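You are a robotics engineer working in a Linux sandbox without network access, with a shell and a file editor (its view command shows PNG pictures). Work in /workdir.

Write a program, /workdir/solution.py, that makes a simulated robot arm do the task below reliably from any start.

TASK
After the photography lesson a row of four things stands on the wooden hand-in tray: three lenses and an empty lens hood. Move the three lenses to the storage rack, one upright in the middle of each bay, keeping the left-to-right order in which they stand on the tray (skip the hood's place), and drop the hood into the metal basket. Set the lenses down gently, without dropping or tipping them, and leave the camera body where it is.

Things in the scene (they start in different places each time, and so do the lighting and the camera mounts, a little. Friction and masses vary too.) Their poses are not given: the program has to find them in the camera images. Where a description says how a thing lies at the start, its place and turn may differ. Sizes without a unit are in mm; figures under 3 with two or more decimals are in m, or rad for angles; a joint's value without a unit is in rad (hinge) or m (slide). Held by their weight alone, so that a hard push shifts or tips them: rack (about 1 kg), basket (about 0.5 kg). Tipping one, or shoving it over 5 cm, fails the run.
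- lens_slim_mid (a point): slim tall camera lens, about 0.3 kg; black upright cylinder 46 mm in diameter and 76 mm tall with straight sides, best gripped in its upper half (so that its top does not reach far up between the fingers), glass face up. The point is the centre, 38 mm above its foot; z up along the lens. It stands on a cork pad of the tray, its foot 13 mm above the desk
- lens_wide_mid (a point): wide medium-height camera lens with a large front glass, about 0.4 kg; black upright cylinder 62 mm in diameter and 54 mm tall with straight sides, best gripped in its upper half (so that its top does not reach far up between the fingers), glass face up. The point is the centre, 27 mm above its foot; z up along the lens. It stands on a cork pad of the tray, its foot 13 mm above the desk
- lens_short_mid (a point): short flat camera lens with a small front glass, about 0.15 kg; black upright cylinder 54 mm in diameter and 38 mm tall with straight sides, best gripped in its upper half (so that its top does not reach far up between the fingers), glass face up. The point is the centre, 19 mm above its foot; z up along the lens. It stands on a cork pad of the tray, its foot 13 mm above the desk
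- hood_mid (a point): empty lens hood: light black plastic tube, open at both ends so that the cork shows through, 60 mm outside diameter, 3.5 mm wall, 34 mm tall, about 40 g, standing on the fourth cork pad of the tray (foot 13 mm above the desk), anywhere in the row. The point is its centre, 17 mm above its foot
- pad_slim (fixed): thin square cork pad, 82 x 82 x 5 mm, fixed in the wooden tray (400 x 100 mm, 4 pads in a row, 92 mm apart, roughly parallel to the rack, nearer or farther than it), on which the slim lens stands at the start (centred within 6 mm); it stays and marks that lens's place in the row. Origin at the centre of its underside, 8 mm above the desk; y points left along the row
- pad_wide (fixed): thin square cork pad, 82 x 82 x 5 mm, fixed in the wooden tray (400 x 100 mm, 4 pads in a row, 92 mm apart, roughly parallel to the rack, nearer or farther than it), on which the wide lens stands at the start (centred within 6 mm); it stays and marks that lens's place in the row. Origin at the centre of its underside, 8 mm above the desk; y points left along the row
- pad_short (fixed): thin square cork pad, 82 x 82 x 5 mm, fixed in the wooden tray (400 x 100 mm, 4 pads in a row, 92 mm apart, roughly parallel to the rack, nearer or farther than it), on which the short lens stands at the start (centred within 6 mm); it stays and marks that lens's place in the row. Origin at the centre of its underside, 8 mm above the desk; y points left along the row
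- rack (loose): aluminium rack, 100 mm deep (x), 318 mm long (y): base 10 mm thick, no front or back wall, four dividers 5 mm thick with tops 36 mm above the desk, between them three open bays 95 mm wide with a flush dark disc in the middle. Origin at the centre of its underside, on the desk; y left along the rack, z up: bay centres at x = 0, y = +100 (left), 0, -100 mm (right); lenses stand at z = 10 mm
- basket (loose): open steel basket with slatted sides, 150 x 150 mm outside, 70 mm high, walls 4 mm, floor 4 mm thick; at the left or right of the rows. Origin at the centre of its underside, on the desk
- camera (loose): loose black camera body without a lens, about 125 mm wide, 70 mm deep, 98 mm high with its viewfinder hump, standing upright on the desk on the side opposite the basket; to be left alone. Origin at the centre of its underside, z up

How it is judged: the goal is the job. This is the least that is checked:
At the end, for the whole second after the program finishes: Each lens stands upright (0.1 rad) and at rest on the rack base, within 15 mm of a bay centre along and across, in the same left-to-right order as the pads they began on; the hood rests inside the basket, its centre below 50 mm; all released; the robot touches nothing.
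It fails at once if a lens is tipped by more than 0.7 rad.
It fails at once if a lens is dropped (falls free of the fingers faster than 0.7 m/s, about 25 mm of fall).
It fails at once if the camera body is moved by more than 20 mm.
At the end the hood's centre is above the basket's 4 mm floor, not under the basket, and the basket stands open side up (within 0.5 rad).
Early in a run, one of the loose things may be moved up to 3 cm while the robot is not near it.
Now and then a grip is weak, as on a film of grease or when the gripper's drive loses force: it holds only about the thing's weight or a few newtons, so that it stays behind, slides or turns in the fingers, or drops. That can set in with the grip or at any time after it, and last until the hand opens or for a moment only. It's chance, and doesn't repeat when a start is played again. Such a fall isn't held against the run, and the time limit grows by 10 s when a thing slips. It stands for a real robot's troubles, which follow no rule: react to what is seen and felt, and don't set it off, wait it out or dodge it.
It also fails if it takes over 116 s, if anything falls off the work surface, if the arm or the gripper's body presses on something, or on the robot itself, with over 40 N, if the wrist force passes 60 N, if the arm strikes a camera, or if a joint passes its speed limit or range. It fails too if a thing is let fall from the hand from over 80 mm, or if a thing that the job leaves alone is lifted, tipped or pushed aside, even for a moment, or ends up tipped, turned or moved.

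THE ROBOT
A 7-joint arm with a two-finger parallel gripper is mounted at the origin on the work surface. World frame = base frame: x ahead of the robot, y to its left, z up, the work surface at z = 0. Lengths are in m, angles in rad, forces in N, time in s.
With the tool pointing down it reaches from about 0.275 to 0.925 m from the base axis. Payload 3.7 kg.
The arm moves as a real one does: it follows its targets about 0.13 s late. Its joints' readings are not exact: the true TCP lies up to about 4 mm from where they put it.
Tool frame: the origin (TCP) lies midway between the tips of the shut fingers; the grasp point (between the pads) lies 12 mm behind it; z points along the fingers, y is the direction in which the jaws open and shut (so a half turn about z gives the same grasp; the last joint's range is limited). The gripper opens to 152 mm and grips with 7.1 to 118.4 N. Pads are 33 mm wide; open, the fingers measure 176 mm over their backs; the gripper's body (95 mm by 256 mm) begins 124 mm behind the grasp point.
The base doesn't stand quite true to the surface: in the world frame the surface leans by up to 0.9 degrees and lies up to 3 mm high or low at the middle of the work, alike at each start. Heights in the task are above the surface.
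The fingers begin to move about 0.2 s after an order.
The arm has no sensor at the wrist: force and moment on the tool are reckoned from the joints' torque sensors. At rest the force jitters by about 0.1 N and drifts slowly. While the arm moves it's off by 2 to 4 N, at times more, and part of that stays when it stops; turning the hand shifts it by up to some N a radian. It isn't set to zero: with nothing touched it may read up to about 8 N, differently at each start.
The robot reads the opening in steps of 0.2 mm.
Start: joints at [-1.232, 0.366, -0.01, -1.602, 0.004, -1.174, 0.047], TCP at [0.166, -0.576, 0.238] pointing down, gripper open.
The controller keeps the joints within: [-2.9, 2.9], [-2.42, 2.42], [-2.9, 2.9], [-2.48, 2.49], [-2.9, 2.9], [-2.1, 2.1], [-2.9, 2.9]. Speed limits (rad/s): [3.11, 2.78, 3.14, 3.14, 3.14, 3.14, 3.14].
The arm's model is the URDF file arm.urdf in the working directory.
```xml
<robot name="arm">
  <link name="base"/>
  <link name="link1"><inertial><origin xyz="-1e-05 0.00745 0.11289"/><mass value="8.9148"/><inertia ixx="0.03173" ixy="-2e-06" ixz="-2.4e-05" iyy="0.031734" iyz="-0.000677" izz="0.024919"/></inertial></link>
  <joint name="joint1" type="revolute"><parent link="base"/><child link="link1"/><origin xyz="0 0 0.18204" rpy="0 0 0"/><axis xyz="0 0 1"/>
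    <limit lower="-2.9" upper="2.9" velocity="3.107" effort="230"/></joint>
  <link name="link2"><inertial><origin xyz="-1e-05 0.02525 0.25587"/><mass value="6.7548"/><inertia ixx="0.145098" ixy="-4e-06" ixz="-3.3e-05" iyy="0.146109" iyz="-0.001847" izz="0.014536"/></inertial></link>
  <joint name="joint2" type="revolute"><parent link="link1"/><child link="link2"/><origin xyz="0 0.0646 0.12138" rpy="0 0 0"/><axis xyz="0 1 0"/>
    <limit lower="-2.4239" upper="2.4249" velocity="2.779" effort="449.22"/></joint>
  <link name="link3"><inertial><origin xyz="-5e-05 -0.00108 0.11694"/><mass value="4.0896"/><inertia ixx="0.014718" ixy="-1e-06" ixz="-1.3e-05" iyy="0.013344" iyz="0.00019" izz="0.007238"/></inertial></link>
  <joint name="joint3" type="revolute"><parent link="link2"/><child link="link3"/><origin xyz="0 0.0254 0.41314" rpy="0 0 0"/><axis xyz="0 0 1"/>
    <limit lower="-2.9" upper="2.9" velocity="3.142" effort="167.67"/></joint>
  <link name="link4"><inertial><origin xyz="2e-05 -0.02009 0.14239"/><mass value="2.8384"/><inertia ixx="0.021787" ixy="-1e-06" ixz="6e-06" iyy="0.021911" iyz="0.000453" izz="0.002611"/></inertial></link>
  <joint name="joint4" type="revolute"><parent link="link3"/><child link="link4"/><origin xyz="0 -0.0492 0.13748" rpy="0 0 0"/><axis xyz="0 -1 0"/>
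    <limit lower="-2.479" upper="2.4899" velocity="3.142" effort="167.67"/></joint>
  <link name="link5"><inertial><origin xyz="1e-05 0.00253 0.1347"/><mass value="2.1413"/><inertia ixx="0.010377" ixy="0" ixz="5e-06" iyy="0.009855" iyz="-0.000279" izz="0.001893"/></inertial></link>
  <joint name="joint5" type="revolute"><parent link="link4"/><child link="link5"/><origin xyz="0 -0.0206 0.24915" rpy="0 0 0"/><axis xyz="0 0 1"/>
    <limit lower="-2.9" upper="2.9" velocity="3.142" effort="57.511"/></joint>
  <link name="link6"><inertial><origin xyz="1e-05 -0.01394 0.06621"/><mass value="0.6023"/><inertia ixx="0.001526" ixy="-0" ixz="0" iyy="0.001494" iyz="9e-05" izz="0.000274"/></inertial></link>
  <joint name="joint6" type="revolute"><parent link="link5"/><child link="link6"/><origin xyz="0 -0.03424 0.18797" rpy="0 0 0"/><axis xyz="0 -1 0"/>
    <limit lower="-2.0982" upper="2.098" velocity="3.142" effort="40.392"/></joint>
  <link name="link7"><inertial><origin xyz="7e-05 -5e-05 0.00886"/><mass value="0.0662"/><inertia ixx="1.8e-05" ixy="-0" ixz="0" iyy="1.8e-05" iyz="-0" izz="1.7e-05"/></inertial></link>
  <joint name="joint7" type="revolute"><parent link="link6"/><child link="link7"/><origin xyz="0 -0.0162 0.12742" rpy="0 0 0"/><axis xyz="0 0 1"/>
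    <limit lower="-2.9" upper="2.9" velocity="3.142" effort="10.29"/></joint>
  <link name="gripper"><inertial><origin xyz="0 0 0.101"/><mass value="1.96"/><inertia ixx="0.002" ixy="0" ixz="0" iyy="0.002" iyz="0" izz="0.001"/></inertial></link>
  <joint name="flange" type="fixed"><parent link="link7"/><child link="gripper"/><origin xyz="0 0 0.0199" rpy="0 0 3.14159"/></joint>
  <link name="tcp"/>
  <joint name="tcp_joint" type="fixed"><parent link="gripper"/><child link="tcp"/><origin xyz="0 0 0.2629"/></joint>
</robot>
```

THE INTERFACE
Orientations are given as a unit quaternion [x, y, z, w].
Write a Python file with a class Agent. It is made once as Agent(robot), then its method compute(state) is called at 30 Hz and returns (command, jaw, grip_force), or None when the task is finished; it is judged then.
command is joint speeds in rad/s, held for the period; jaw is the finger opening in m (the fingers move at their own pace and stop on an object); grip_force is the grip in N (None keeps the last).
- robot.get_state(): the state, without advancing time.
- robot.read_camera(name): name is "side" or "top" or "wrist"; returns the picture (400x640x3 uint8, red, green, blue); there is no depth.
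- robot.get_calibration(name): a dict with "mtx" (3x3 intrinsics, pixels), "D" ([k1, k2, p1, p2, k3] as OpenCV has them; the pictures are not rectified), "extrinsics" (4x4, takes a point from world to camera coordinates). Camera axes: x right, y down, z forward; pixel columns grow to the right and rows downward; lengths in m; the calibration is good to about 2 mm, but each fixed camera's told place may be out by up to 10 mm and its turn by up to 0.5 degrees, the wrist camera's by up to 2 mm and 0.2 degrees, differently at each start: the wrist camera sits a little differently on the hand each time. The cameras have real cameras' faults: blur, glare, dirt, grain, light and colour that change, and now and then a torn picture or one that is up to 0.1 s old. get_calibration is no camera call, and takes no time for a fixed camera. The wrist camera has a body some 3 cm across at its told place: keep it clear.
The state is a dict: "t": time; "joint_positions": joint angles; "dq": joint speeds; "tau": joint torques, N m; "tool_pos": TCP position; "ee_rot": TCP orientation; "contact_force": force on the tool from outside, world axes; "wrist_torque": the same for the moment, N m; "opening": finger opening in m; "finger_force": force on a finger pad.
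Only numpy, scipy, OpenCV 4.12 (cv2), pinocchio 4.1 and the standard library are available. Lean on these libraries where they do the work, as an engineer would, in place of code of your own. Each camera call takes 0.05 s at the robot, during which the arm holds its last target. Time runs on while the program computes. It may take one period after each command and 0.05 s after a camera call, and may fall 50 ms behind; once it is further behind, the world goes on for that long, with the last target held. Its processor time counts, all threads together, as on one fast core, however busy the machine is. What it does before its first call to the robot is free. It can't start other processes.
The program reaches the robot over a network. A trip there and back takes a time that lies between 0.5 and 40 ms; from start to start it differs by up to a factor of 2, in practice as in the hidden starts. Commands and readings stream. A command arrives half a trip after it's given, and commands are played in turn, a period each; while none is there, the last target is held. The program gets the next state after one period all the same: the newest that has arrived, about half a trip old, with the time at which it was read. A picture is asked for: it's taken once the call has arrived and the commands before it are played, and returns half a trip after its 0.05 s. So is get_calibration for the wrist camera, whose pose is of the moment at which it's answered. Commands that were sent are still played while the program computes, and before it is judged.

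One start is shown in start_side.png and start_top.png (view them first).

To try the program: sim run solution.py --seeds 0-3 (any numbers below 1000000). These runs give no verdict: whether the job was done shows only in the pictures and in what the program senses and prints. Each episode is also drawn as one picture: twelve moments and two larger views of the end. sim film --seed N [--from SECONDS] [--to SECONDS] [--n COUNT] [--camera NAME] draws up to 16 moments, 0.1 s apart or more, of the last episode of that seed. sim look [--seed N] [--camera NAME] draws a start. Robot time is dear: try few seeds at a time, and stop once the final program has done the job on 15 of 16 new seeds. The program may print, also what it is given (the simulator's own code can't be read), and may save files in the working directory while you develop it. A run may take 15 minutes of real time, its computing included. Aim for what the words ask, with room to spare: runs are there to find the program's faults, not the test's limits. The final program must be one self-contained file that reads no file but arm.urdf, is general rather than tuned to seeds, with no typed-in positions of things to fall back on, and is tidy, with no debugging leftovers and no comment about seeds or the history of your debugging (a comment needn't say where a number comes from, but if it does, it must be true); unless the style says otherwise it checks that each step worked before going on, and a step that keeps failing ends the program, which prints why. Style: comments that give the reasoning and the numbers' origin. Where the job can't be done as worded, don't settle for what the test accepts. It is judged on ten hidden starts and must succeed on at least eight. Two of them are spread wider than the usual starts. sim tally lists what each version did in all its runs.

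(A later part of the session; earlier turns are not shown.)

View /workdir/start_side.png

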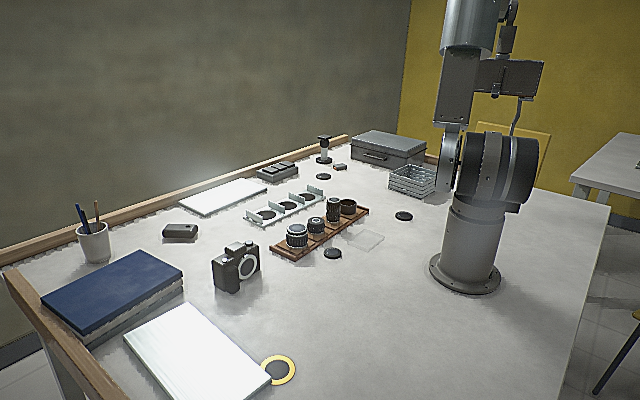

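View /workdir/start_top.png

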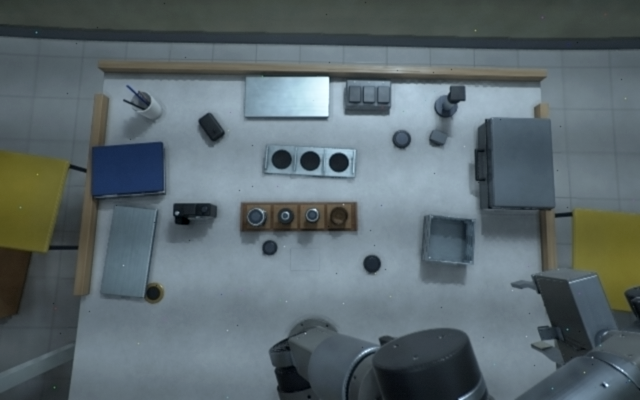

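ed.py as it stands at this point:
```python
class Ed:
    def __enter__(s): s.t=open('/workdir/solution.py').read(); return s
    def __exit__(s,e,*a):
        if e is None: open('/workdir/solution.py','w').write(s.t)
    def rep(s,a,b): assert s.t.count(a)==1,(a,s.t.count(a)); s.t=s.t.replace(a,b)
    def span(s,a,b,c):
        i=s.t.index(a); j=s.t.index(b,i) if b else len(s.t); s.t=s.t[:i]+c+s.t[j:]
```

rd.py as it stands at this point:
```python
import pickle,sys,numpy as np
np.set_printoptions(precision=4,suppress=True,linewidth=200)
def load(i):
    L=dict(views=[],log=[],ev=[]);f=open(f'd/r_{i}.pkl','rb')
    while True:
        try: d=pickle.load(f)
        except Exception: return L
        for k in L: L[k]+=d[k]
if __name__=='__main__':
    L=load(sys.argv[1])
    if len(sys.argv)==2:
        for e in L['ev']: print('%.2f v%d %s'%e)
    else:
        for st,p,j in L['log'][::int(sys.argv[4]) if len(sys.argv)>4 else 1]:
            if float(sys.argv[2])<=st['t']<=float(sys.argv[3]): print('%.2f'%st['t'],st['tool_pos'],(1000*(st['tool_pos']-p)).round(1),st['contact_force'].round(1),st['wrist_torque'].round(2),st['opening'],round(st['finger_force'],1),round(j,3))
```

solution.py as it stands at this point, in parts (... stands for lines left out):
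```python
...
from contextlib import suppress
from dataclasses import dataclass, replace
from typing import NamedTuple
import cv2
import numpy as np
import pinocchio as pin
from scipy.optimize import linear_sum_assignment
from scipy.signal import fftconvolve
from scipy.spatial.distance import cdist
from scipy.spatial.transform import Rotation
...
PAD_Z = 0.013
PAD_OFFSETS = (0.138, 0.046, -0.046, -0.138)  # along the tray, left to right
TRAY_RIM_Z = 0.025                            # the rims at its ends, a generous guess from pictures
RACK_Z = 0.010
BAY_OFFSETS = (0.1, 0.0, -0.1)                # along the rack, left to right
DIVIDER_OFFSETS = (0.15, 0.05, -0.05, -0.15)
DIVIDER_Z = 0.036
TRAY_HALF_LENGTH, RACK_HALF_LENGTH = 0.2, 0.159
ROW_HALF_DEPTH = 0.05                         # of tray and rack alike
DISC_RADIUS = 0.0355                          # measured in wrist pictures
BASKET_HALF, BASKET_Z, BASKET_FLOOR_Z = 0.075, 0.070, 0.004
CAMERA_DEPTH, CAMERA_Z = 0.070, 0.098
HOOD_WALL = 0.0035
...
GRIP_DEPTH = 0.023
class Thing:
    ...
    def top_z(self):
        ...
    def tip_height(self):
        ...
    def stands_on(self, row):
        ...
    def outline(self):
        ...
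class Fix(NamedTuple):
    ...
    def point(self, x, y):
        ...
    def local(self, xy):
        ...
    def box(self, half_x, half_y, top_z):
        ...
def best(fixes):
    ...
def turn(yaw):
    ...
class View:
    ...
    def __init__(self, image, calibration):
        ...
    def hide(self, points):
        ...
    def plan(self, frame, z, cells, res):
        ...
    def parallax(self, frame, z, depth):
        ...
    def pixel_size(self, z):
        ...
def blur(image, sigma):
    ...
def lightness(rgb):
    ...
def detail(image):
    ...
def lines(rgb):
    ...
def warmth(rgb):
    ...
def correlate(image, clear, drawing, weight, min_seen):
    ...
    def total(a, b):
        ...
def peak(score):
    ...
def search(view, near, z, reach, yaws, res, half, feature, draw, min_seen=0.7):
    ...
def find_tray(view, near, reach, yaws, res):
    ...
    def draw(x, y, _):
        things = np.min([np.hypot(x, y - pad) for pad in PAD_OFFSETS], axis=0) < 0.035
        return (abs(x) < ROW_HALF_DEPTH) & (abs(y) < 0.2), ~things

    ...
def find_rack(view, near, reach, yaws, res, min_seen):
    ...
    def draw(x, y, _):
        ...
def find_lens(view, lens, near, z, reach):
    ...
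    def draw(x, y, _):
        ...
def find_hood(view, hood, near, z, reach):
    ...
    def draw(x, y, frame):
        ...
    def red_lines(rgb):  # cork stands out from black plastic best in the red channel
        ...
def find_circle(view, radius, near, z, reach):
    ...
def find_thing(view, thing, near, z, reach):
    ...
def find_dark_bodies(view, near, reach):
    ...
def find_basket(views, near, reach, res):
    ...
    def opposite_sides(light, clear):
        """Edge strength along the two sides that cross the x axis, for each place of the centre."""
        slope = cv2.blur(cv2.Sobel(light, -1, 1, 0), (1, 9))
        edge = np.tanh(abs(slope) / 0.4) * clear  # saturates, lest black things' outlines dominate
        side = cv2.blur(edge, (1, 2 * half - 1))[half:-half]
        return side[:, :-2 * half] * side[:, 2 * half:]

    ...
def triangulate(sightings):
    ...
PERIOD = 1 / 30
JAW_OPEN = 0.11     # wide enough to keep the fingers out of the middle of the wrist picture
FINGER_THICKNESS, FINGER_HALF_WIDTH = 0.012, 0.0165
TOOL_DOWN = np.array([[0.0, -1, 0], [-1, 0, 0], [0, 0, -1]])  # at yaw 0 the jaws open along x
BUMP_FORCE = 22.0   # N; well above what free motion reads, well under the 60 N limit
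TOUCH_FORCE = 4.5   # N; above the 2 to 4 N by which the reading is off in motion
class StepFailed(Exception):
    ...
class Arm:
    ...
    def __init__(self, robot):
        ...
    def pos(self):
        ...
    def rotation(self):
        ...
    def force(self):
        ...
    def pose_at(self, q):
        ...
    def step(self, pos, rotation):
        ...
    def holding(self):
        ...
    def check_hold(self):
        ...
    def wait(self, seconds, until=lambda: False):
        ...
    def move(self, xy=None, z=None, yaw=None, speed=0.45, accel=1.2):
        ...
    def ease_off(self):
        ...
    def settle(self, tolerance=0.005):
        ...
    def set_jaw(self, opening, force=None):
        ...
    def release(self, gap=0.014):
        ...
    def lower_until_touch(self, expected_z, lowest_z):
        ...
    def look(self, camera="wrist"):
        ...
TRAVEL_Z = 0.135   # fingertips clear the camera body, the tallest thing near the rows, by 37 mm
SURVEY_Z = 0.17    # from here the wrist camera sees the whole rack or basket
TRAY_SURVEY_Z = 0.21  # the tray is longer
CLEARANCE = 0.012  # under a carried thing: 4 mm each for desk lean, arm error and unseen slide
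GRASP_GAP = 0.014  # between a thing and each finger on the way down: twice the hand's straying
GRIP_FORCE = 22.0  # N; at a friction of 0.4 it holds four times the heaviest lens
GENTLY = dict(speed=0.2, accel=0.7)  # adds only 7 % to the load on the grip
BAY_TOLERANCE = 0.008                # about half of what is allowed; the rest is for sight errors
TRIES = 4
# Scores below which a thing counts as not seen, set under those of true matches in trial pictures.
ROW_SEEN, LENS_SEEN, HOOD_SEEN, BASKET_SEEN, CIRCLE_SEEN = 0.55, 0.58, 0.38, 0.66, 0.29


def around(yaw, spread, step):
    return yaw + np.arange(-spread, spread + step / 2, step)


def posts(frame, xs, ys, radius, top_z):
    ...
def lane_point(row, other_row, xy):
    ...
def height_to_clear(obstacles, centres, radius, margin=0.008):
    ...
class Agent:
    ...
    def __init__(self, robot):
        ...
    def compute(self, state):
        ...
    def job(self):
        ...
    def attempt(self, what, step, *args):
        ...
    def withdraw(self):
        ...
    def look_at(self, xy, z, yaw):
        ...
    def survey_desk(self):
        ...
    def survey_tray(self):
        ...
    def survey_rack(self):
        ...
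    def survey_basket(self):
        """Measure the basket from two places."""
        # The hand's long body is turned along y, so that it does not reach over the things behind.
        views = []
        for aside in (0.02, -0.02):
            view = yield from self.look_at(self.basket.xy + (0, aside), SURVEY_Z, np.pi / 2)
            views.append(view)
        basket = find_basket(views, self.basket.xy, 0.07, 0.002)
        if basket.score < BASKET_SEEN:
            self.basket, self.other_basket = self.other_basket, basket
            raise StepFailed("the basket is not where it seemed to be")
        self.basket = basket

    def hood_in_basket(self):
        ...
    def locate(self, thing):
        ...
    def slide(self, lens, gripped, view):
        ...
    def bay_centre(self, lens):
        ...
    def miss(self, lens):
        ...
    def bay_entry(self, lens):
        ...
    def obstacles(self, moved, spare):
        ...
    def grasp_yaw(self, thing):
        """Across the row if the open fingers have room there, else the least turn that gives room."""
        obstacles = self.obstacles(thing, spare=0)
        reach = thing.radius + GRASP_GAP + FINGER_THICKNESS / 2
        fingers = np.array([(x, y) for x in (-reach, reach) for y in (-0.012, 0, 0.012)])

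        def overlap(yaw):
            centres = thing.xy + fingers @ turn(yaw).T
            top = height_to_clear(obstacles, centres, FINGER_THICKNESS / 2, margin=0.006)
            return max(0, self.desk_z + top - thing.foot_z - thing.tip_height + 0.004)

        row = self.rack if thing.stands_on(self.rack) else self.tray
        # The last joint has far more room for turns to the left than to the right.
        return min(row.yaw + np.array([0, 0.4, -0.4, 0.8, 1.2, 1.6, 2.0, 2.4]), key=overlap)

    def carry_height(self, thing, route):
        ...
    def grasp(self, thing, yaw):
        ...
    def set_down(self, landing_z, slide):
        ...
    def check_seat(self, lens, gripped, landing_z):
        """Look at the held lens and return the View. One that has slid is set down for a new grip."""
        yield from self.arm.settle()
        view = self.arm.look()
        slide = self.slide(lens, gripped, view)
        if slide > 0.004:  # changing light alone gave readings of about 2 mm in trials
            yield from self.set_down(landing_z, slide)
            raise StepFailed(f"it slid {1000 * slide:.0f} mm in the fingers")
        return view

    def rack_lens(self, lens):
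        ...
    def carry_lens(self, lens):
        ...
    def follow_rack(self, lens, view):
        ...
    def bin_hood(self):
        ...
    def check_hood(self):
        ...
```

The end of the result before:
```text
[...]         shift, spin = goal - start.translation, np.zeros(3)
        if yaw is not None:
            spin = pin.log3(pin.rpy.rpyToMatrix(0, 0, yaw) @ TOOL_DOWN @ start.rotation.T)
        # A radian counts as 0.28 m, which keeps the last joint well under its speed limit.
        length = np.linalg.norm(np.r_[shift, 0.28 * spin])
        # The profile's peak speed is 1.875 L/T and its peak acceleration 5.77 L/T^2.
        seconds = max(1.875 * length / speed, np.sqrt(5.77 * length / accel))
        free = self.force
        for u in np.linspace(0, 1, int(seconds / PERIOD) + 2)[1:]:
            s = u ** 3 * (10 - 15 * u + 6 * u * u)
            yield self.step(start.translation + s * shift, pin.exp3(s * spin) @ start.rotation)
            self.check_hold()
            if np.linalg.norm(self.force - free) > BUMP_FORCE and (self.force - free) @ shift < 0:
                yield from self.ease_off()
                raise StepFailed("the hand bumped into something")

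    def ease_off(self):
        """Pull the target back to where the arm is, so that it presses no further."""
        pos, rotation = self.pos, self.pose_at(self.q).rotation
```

```bash
cd /workdir; python3 - <<'E'
from ed import Ed
with Ed() as e:
    e.rep("Across the row if the open fingers have room there, else the least turn that gives room.","Across the row if the open fingers have room, else the least turn that gives room.")
    e.rep("Look at the held lens and return the View. One that has slid is set down for a new grip.","A View of the held lens. One that has slid is set down, to be gripped anew.")
    e.rep("(abs(y) < 0.2)","(abs(y) < TRAY_HALF_LENGTH)")
    e.rep("        basket = find_basket(views, self.basket.xy, 0.07, 0.002)","        # The rough place can be some 40 mm out, and the basket may have been moved by 30 mm.\n        basket = find_basket(views, self.basket.xy, 0.084, 0.002)")
E
sim run solution.py --seeds 100-107
```

```text
seed 100: ran (79.63 s, 1.02 s of it while the program computed)
  peaks (forces smoothed over 0.04 s; joint_speed as a share of its limit): {'wrist_N': 4.85, 'joint_speed': 0.55}
  printed:
    52.2 s, putting the hood in the basket: the basket is not where it seemed to be
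    57.1 s, putting the hood in the basket: the basket is not where it seemed to be
    Done: the lenses were seen in their bays and the hood in the basket.
seed 101: ran (72.88 s, 1.07 s of it while the program computed)
  peaks (forces smoothed over 0.04 s; joint_speed as a share of its limit): {'wrist_N': 13.44, 'joint_speed': 0.6}
  printed:
    Done: the lenses were seen in their bays and the hood in the basket.
seed 102: ran (70.05 s, 1.04 s of it while the program computed)
  peaks (forces smoothed over 0.04 s; joint_speed as a share of its limit): {'wrist_N': 6.64, 'joint_speed': 0.35}
  printed:
    Done: the lenses were seen in their bays and the hood in the basket.
seed 103: ran (70.34 s, 1.12 s of it while the program computed)
  peaks (forces smoothed over 0.04 s; joint_speed as a share of its limit): {'wrist_N': 12.39, 'joint_speed': 0.57}
  printed:
    Done: the lenses were seen in their bays and the hood in the basket.
seed 104: ran (77.91 s, 1.0 s of it while the program computed)
  peaks (forces smoothed over 0.04 s; joint_speed as a share of its limit): {'wrist_N': 11.6, 'joint_speed': 0.35}
  printed:
    26.6 s, racking the wide lens: it slid 10 mm in the fingers
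    Done: the lenses were seen in their bays and the hood in the basket.
seed 105: ran (68.35 s, 1.07 s of it while the program computed)
  peaks (forces smoothed over 0.04 s; joint_speed as a share of its limit): {'wrist_N': 5.44, 'joint_speed': 0.41}
  printed:
    Done: the lenses were seen in their bays and the hood in the basket.
seed 106: ran (68.87 s, 1.02 s of it while the program computed)
  peaks (forces smoothed over 0.04 s; joint_speed as a share of its limit): {'wrist_N': 9.45, 'joint_speed': 0.58}
  printed:
    Done: the lenses were seen in their bays and the hood in the basket.
seed 107: ran (71.77 s, 1.06 s of it while the program computed)
  peaks (forces smoothed over 0.04 s; joint_speed as a share of its limit): {'wrist_N': 5.73, 'joint_speed': 0.56}
  printed:
    Done: the lenses were seen in their bays and the hood in the basket.
seed 100 drawn, picture: /workdir/pics/film_27_100.png
seed 101 drawn, picture: /workdir/pics/film_27_101.png
seed 102 drawn, picture: /workdir/pics/film_27_102.png
seed 103 drawn, picture: /workdir/pics/film_27_103.png
seed 104 drawn, picture: /workdir/pics/film_27_104.png
seed 105 drawn, picture: /workdir/pics/film_27_105.png
seed 106 drawn, picture: /workdir/pics/film_27_106.png
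seed 107 drawn, picture: /workdir/pics/film_27_107.png
8 run
```

```bash
cd /workdir; cat > ends.py <<'E'
import sys,cv2,numpy as np
o=[cv2.resize(cv2.imread(f)[740:1010,690:1130],None,fx=1.15,fy=1.15,interpolation=cv2.INTER_CUBIC) for f in sys.argv[1:]]
cv2.imwrite('m2.png',np.vstack([np.hstack(o[i:i+4]) for i in range(0,len(o),4)]))
E
python3 ends.py pics/film_27_10?.png
(cat solution.py dbg_tail.py; cat <<'E'
def _job(self):
    yield from self.survey_desk()
    yield from self.attempt("b",self.survey_basket)
_B.job=_job
E
) > devb.py; sim run devb.py --seeds 100 | tee o; i=$(grep ' id ' o | awk '{print $2}'); python3 rd.py $i | grep basket; python3 - <<E
from rd import *
import cv2
L=load('$i');V=[v[1][:,:,::-1] for v in L['views']]
cv2.imwrite('m.png',np.vstack([cv2.resize(V[0][50:300],None,fx=2,fy=2),np.hstack(V[1:3])]))
E
```

View /workdir/m2.png

View /workdir/m.png

```text
seed 100: ran (14.98 s, 0.28 s of it while the program computed)
  peaks (forces smoothed over 0.04 s; joint_speed as a share of its limit): {'wrist_N': 2.72, 'joint_speed': 0.27}
  printed:
    id 3945823
    4.2 s, b: the basket is not where it seemed to be
    9.2 s, b: the basket is not where it seemed to be
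seed 100 drawn, picture: /workdir/pics/film_28_100.png
1 run
0.10 v0 find_basket  [0.6513 0.406 ] 0.515 0.63
0.10 v0 find_basket  [ 0.5795 -0.3843] -0.235 0.91
4.17 v2 find_basket  [ 0.5631 -0.3614] -0.235 0.63
9.15 v4 find_basket  [0.6966 0.3323] -0.135 0.46
13.68 v6 find_basket  [ 0.5633 -0.3634] -0.185 0.67
```

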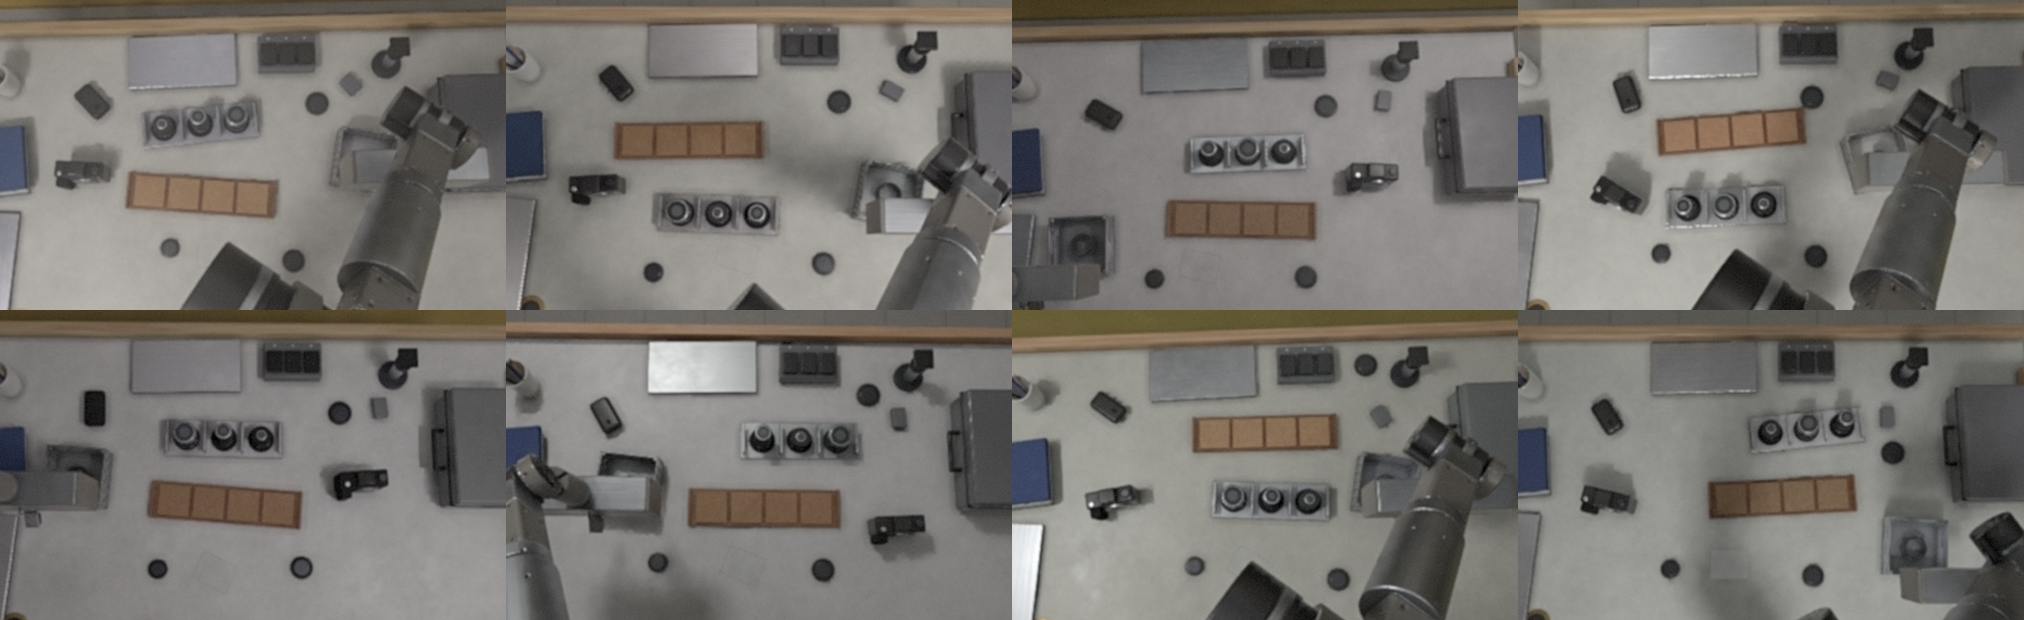

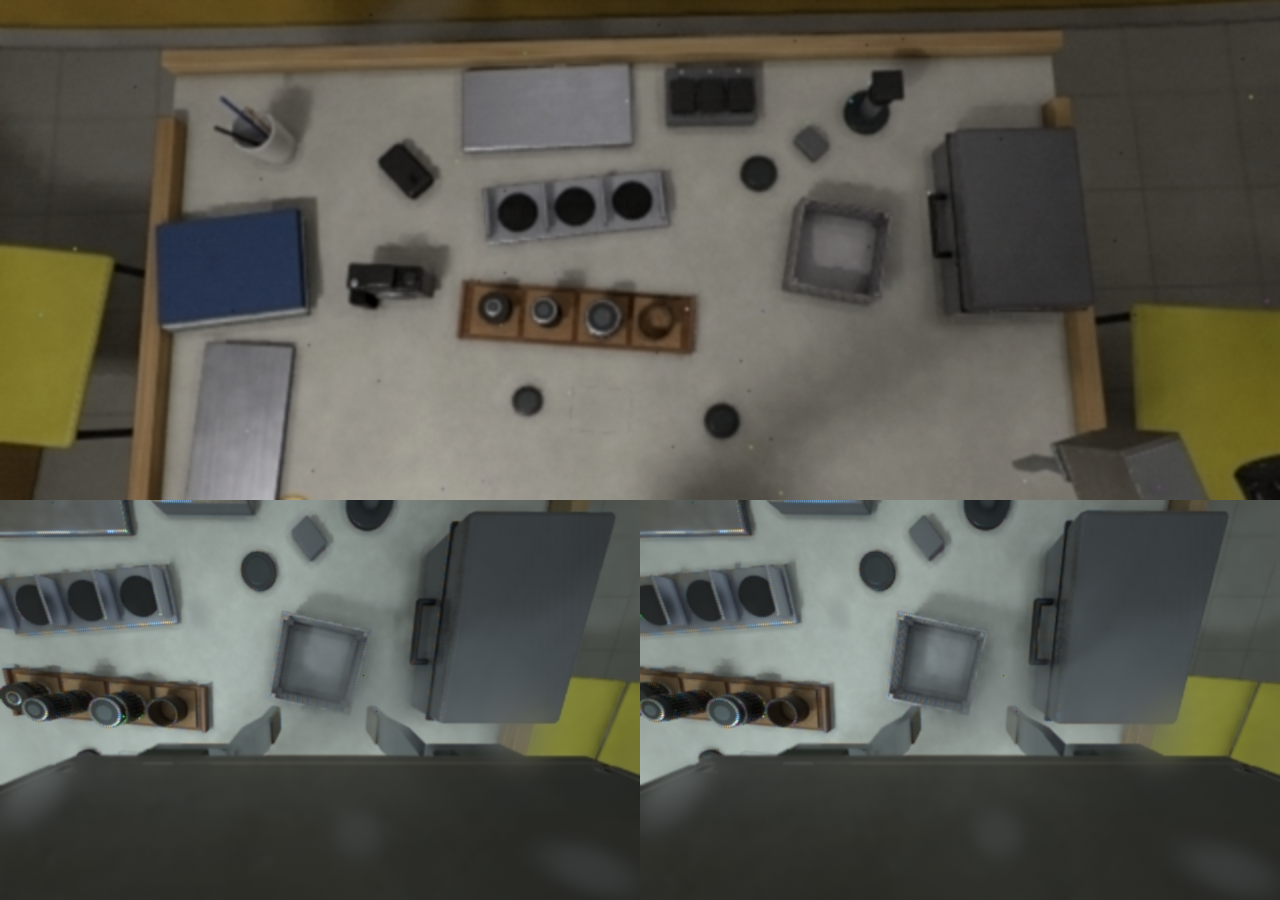

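```bash
cd /workdir; cat > v8.py <<'E'
from rd import *
import re,glob
src=open('solution.py').read()
D=[]
for f in sorted(glob.glob('d/r_*')):
    L=load(f[4:11])
    for t,vi,e in [x for x in L['ev'] if 'find_basket' in x[2] and x[1]>0][:3 if '3945823' in f else 1]:
        D.append((L['views'][vi-1:vi+1],np.array(re.search(r'\[(.*)\]',e)[1].split(),float)))
for sat in (.4,.25,.15):
    G={'__name__':'__main__'};exec(src.replace("abs(slope) / 0.4",f"abs(slope) / {sat}"),G);T=[];Fa=[];E=[]
    for vs,xy in D:
        V=[G['View'](v[1],v[2]) for v in vs]
        for a,v in zip(V,vs): a.clear=np.float32(v[3])
        b=G['find_basket'](V,xy+.02,.084,.002);T.append(b.score);E.append(1000*np.linalg.norm(b.xy-xy))
        for a in V: a.hide(b.box(.08,.08,.07))
        Fa.append(max(G['find_basket'](V,xy+d,.084,.002).score for d in((0,.2),(0,-.2))))
    print(sat,np.round(T,2),np.round(Fa,2),np.round(E),sep='\n')
E
python3 v8.py
```

```text
0.4
[0.85 0.9  0.81 0.87 0.82 0.84 0.87 0.85 0.91 0.79 0.9  0.64 0.46 0.67 0.86 0.77 0.82]
[0.54 0.26 0.59 0.49 0.39 0.16 0.35 0.14 0.26 0.33 0.23 0.51 0.6  0.53 0.19 0.33 0.56]
[1. 0. 0. 0. 0. 0. 0. 0. 0. 1. 0. 0. 0. 0. 0. 0. 0.]
0.25
[0.91 0.95 0.89 0.94 0.9  0.92 0.92 0.91 0.93 0.87 0.94 0.77 0.57 0.82 0.91 0.86 0.91]
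[0.57 0.34 0.66 0.57 0.49 0.23 0.41 0.21 0.34 0.44 0.3  0.61 0.67 0.61 0.26 0.43 0.68]
[1. 0. 0. 0. 0. 0. 0. 1. 0. 1. 0. 0. 4. 0. 0. 0. 4.]
0.15
[0.96 0.97 0.94 0.96 0.95 0.97 0.96 0.95 0.94 0.92 0.96 0.87 0.68 0.92 0.93 0.93 0.96]
[0.63 0.44 0.75 0.63 0.61 0.32 0.47 0.3  0.45 0.55 0.41 0.69 0.75 0.69 0.36 0.54 0.79]
[3. 0. 2. 4. 0. 0. 5. 5. 1. 1. 0. 0. 3. 1. 1. 0. 4.]
```

```bash
cd /workdir; python3 - <<'E'
from ed import Ed
with Ed() as e:
    e.span("        slope = cv2.blur(cv2.Sobel","        side = cv2.blur",'''        slope = cv2.blur(cv2.Sobel(light, -1, 1, 0), (1, 9)) / (8 * res)  # Sobel's gain is 8
        # Saturates at 1.25 % per mm, so that a faint rim counts as much as a black thing's outline.
        edge = np.tanh(abs(slope) / 12.5) * clear
''')
    e.rep("0.38, 0.66, 0.29","0.38, 0.68, 0.29")
E
sim run solution.py --seeds 200-207 | grep -v "printed:"
```

```text
seed 200: ran (82.73 s, 1.05 s of it while the program computed)
  peaks (forces smoothed over 0.04 s; joint_speed as a share of its limit): {'wrist_N': 15.55, 'joint_speed': 0.36}
    17.2 s, racking the slim lens: it slid 12 mm in the fingers
    Done: the lenses were seen in their bays and the hood in the basket.
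seed 201: ran (69.14 s, 1.04 s of it while the program computed)
  peaks (forces smoothed over 0.04 s; joint_speed as a share of its limit): {'wrist_N': 5.05, 'joint_speed': 0.34}
    Done: the lenses were seen in their bays and the hood in the basket.
seed 202: ran (68.88 s, 1.07 s of it while the program computed)
  peaks (forces smoothed over 0.04 s; joint_speed as a share of its limit): {'wrist_N': 5.08, 'joint_speed': 0.33}
    Done: the lenses were seen in their bays and the hood in the basket.
seed 203: ran (95.27 s, 1.12 s of it while the program computed)
  peaks (forces smoothed over 0.04 s; joint_speed as a share of its limit): {'wrist_N': 15.47, 'joint_speed': 0.56}
    43.4 s, racking the short lens: it slid 4 mm in the fingers
    56.5 s, racking the short lens: it slid 7 mm in the fingers
    Done: the lenses were seen in their bays and the hood in the basket.
seed 204: ran (98.12 s, 1.21 s of it while the program computed)
  peaks (forces smoothed over 0.04 s; joint_speed as a share of its limit): {'wrist_N': 5.17, 'joint_speed': 0.34}
    63.0 s, putting the hood in the basket: it slipped out of the fingers
    75.1 s, putting the hood in the basket: it slipped out of the fingers
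    Done: the lenses were seen in their bays and the hood in the basket.
seed 205: ran (94.0 s, 1.16 s of it while the program computed)
  peaks (forces smoothed over 0.04 s; joint_speed as a share of its limit): {'wrist_N': 5.68, 'joint_speed': 0.34}
    30.8 s, racking the wide lens: it slid 12 mm in the fingers
    43.1 s, racking the wide lens: it slid 12 mm in the fingers
    Done: the lenses were seen in their bays and the hood in the basket.
seed 206: ran (69.78 s, 1.2 s of it while the program computed)
  peaks (forces smoothed over 0.04 s; joint_speed as a share of its limit): {'wrist_N': 7.61, 'joint_speed': 0.33}
    Done: the lenses were seen in their bays and the hood in the basket.
seed 207: ran (74.23 s, 1.06 s of it while the program computed)
  peaks (forces smoothed over 0.04 s; joint_speed as a share of its limit): {'wrist_N': 4.58, 'joint_speed': 0.33}
    Done: the lenses were seen in their bays and the hood in the basket.
seed 200 drawn, picture: /workdir/pics/film_36_200.png
seed 201 drawn, picture: /workdir/pics/film_36_201.png
seed 202 drawn, picture: /workdir/pics/film_36_202.png
seed 203 drawn, picture: /workdir/pics/film_36_203.png
seed 204 drawn, picture: /workdir/pics/film_36_204.png
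seed 205 drawn, picture: /workdir/pics/film_36_205.png
seed 206 drawn, picture: /workdir/pics/film_36_206.png
seed 207 drawn, picture: /workdir/pics/film_36_207.png
8 run
```

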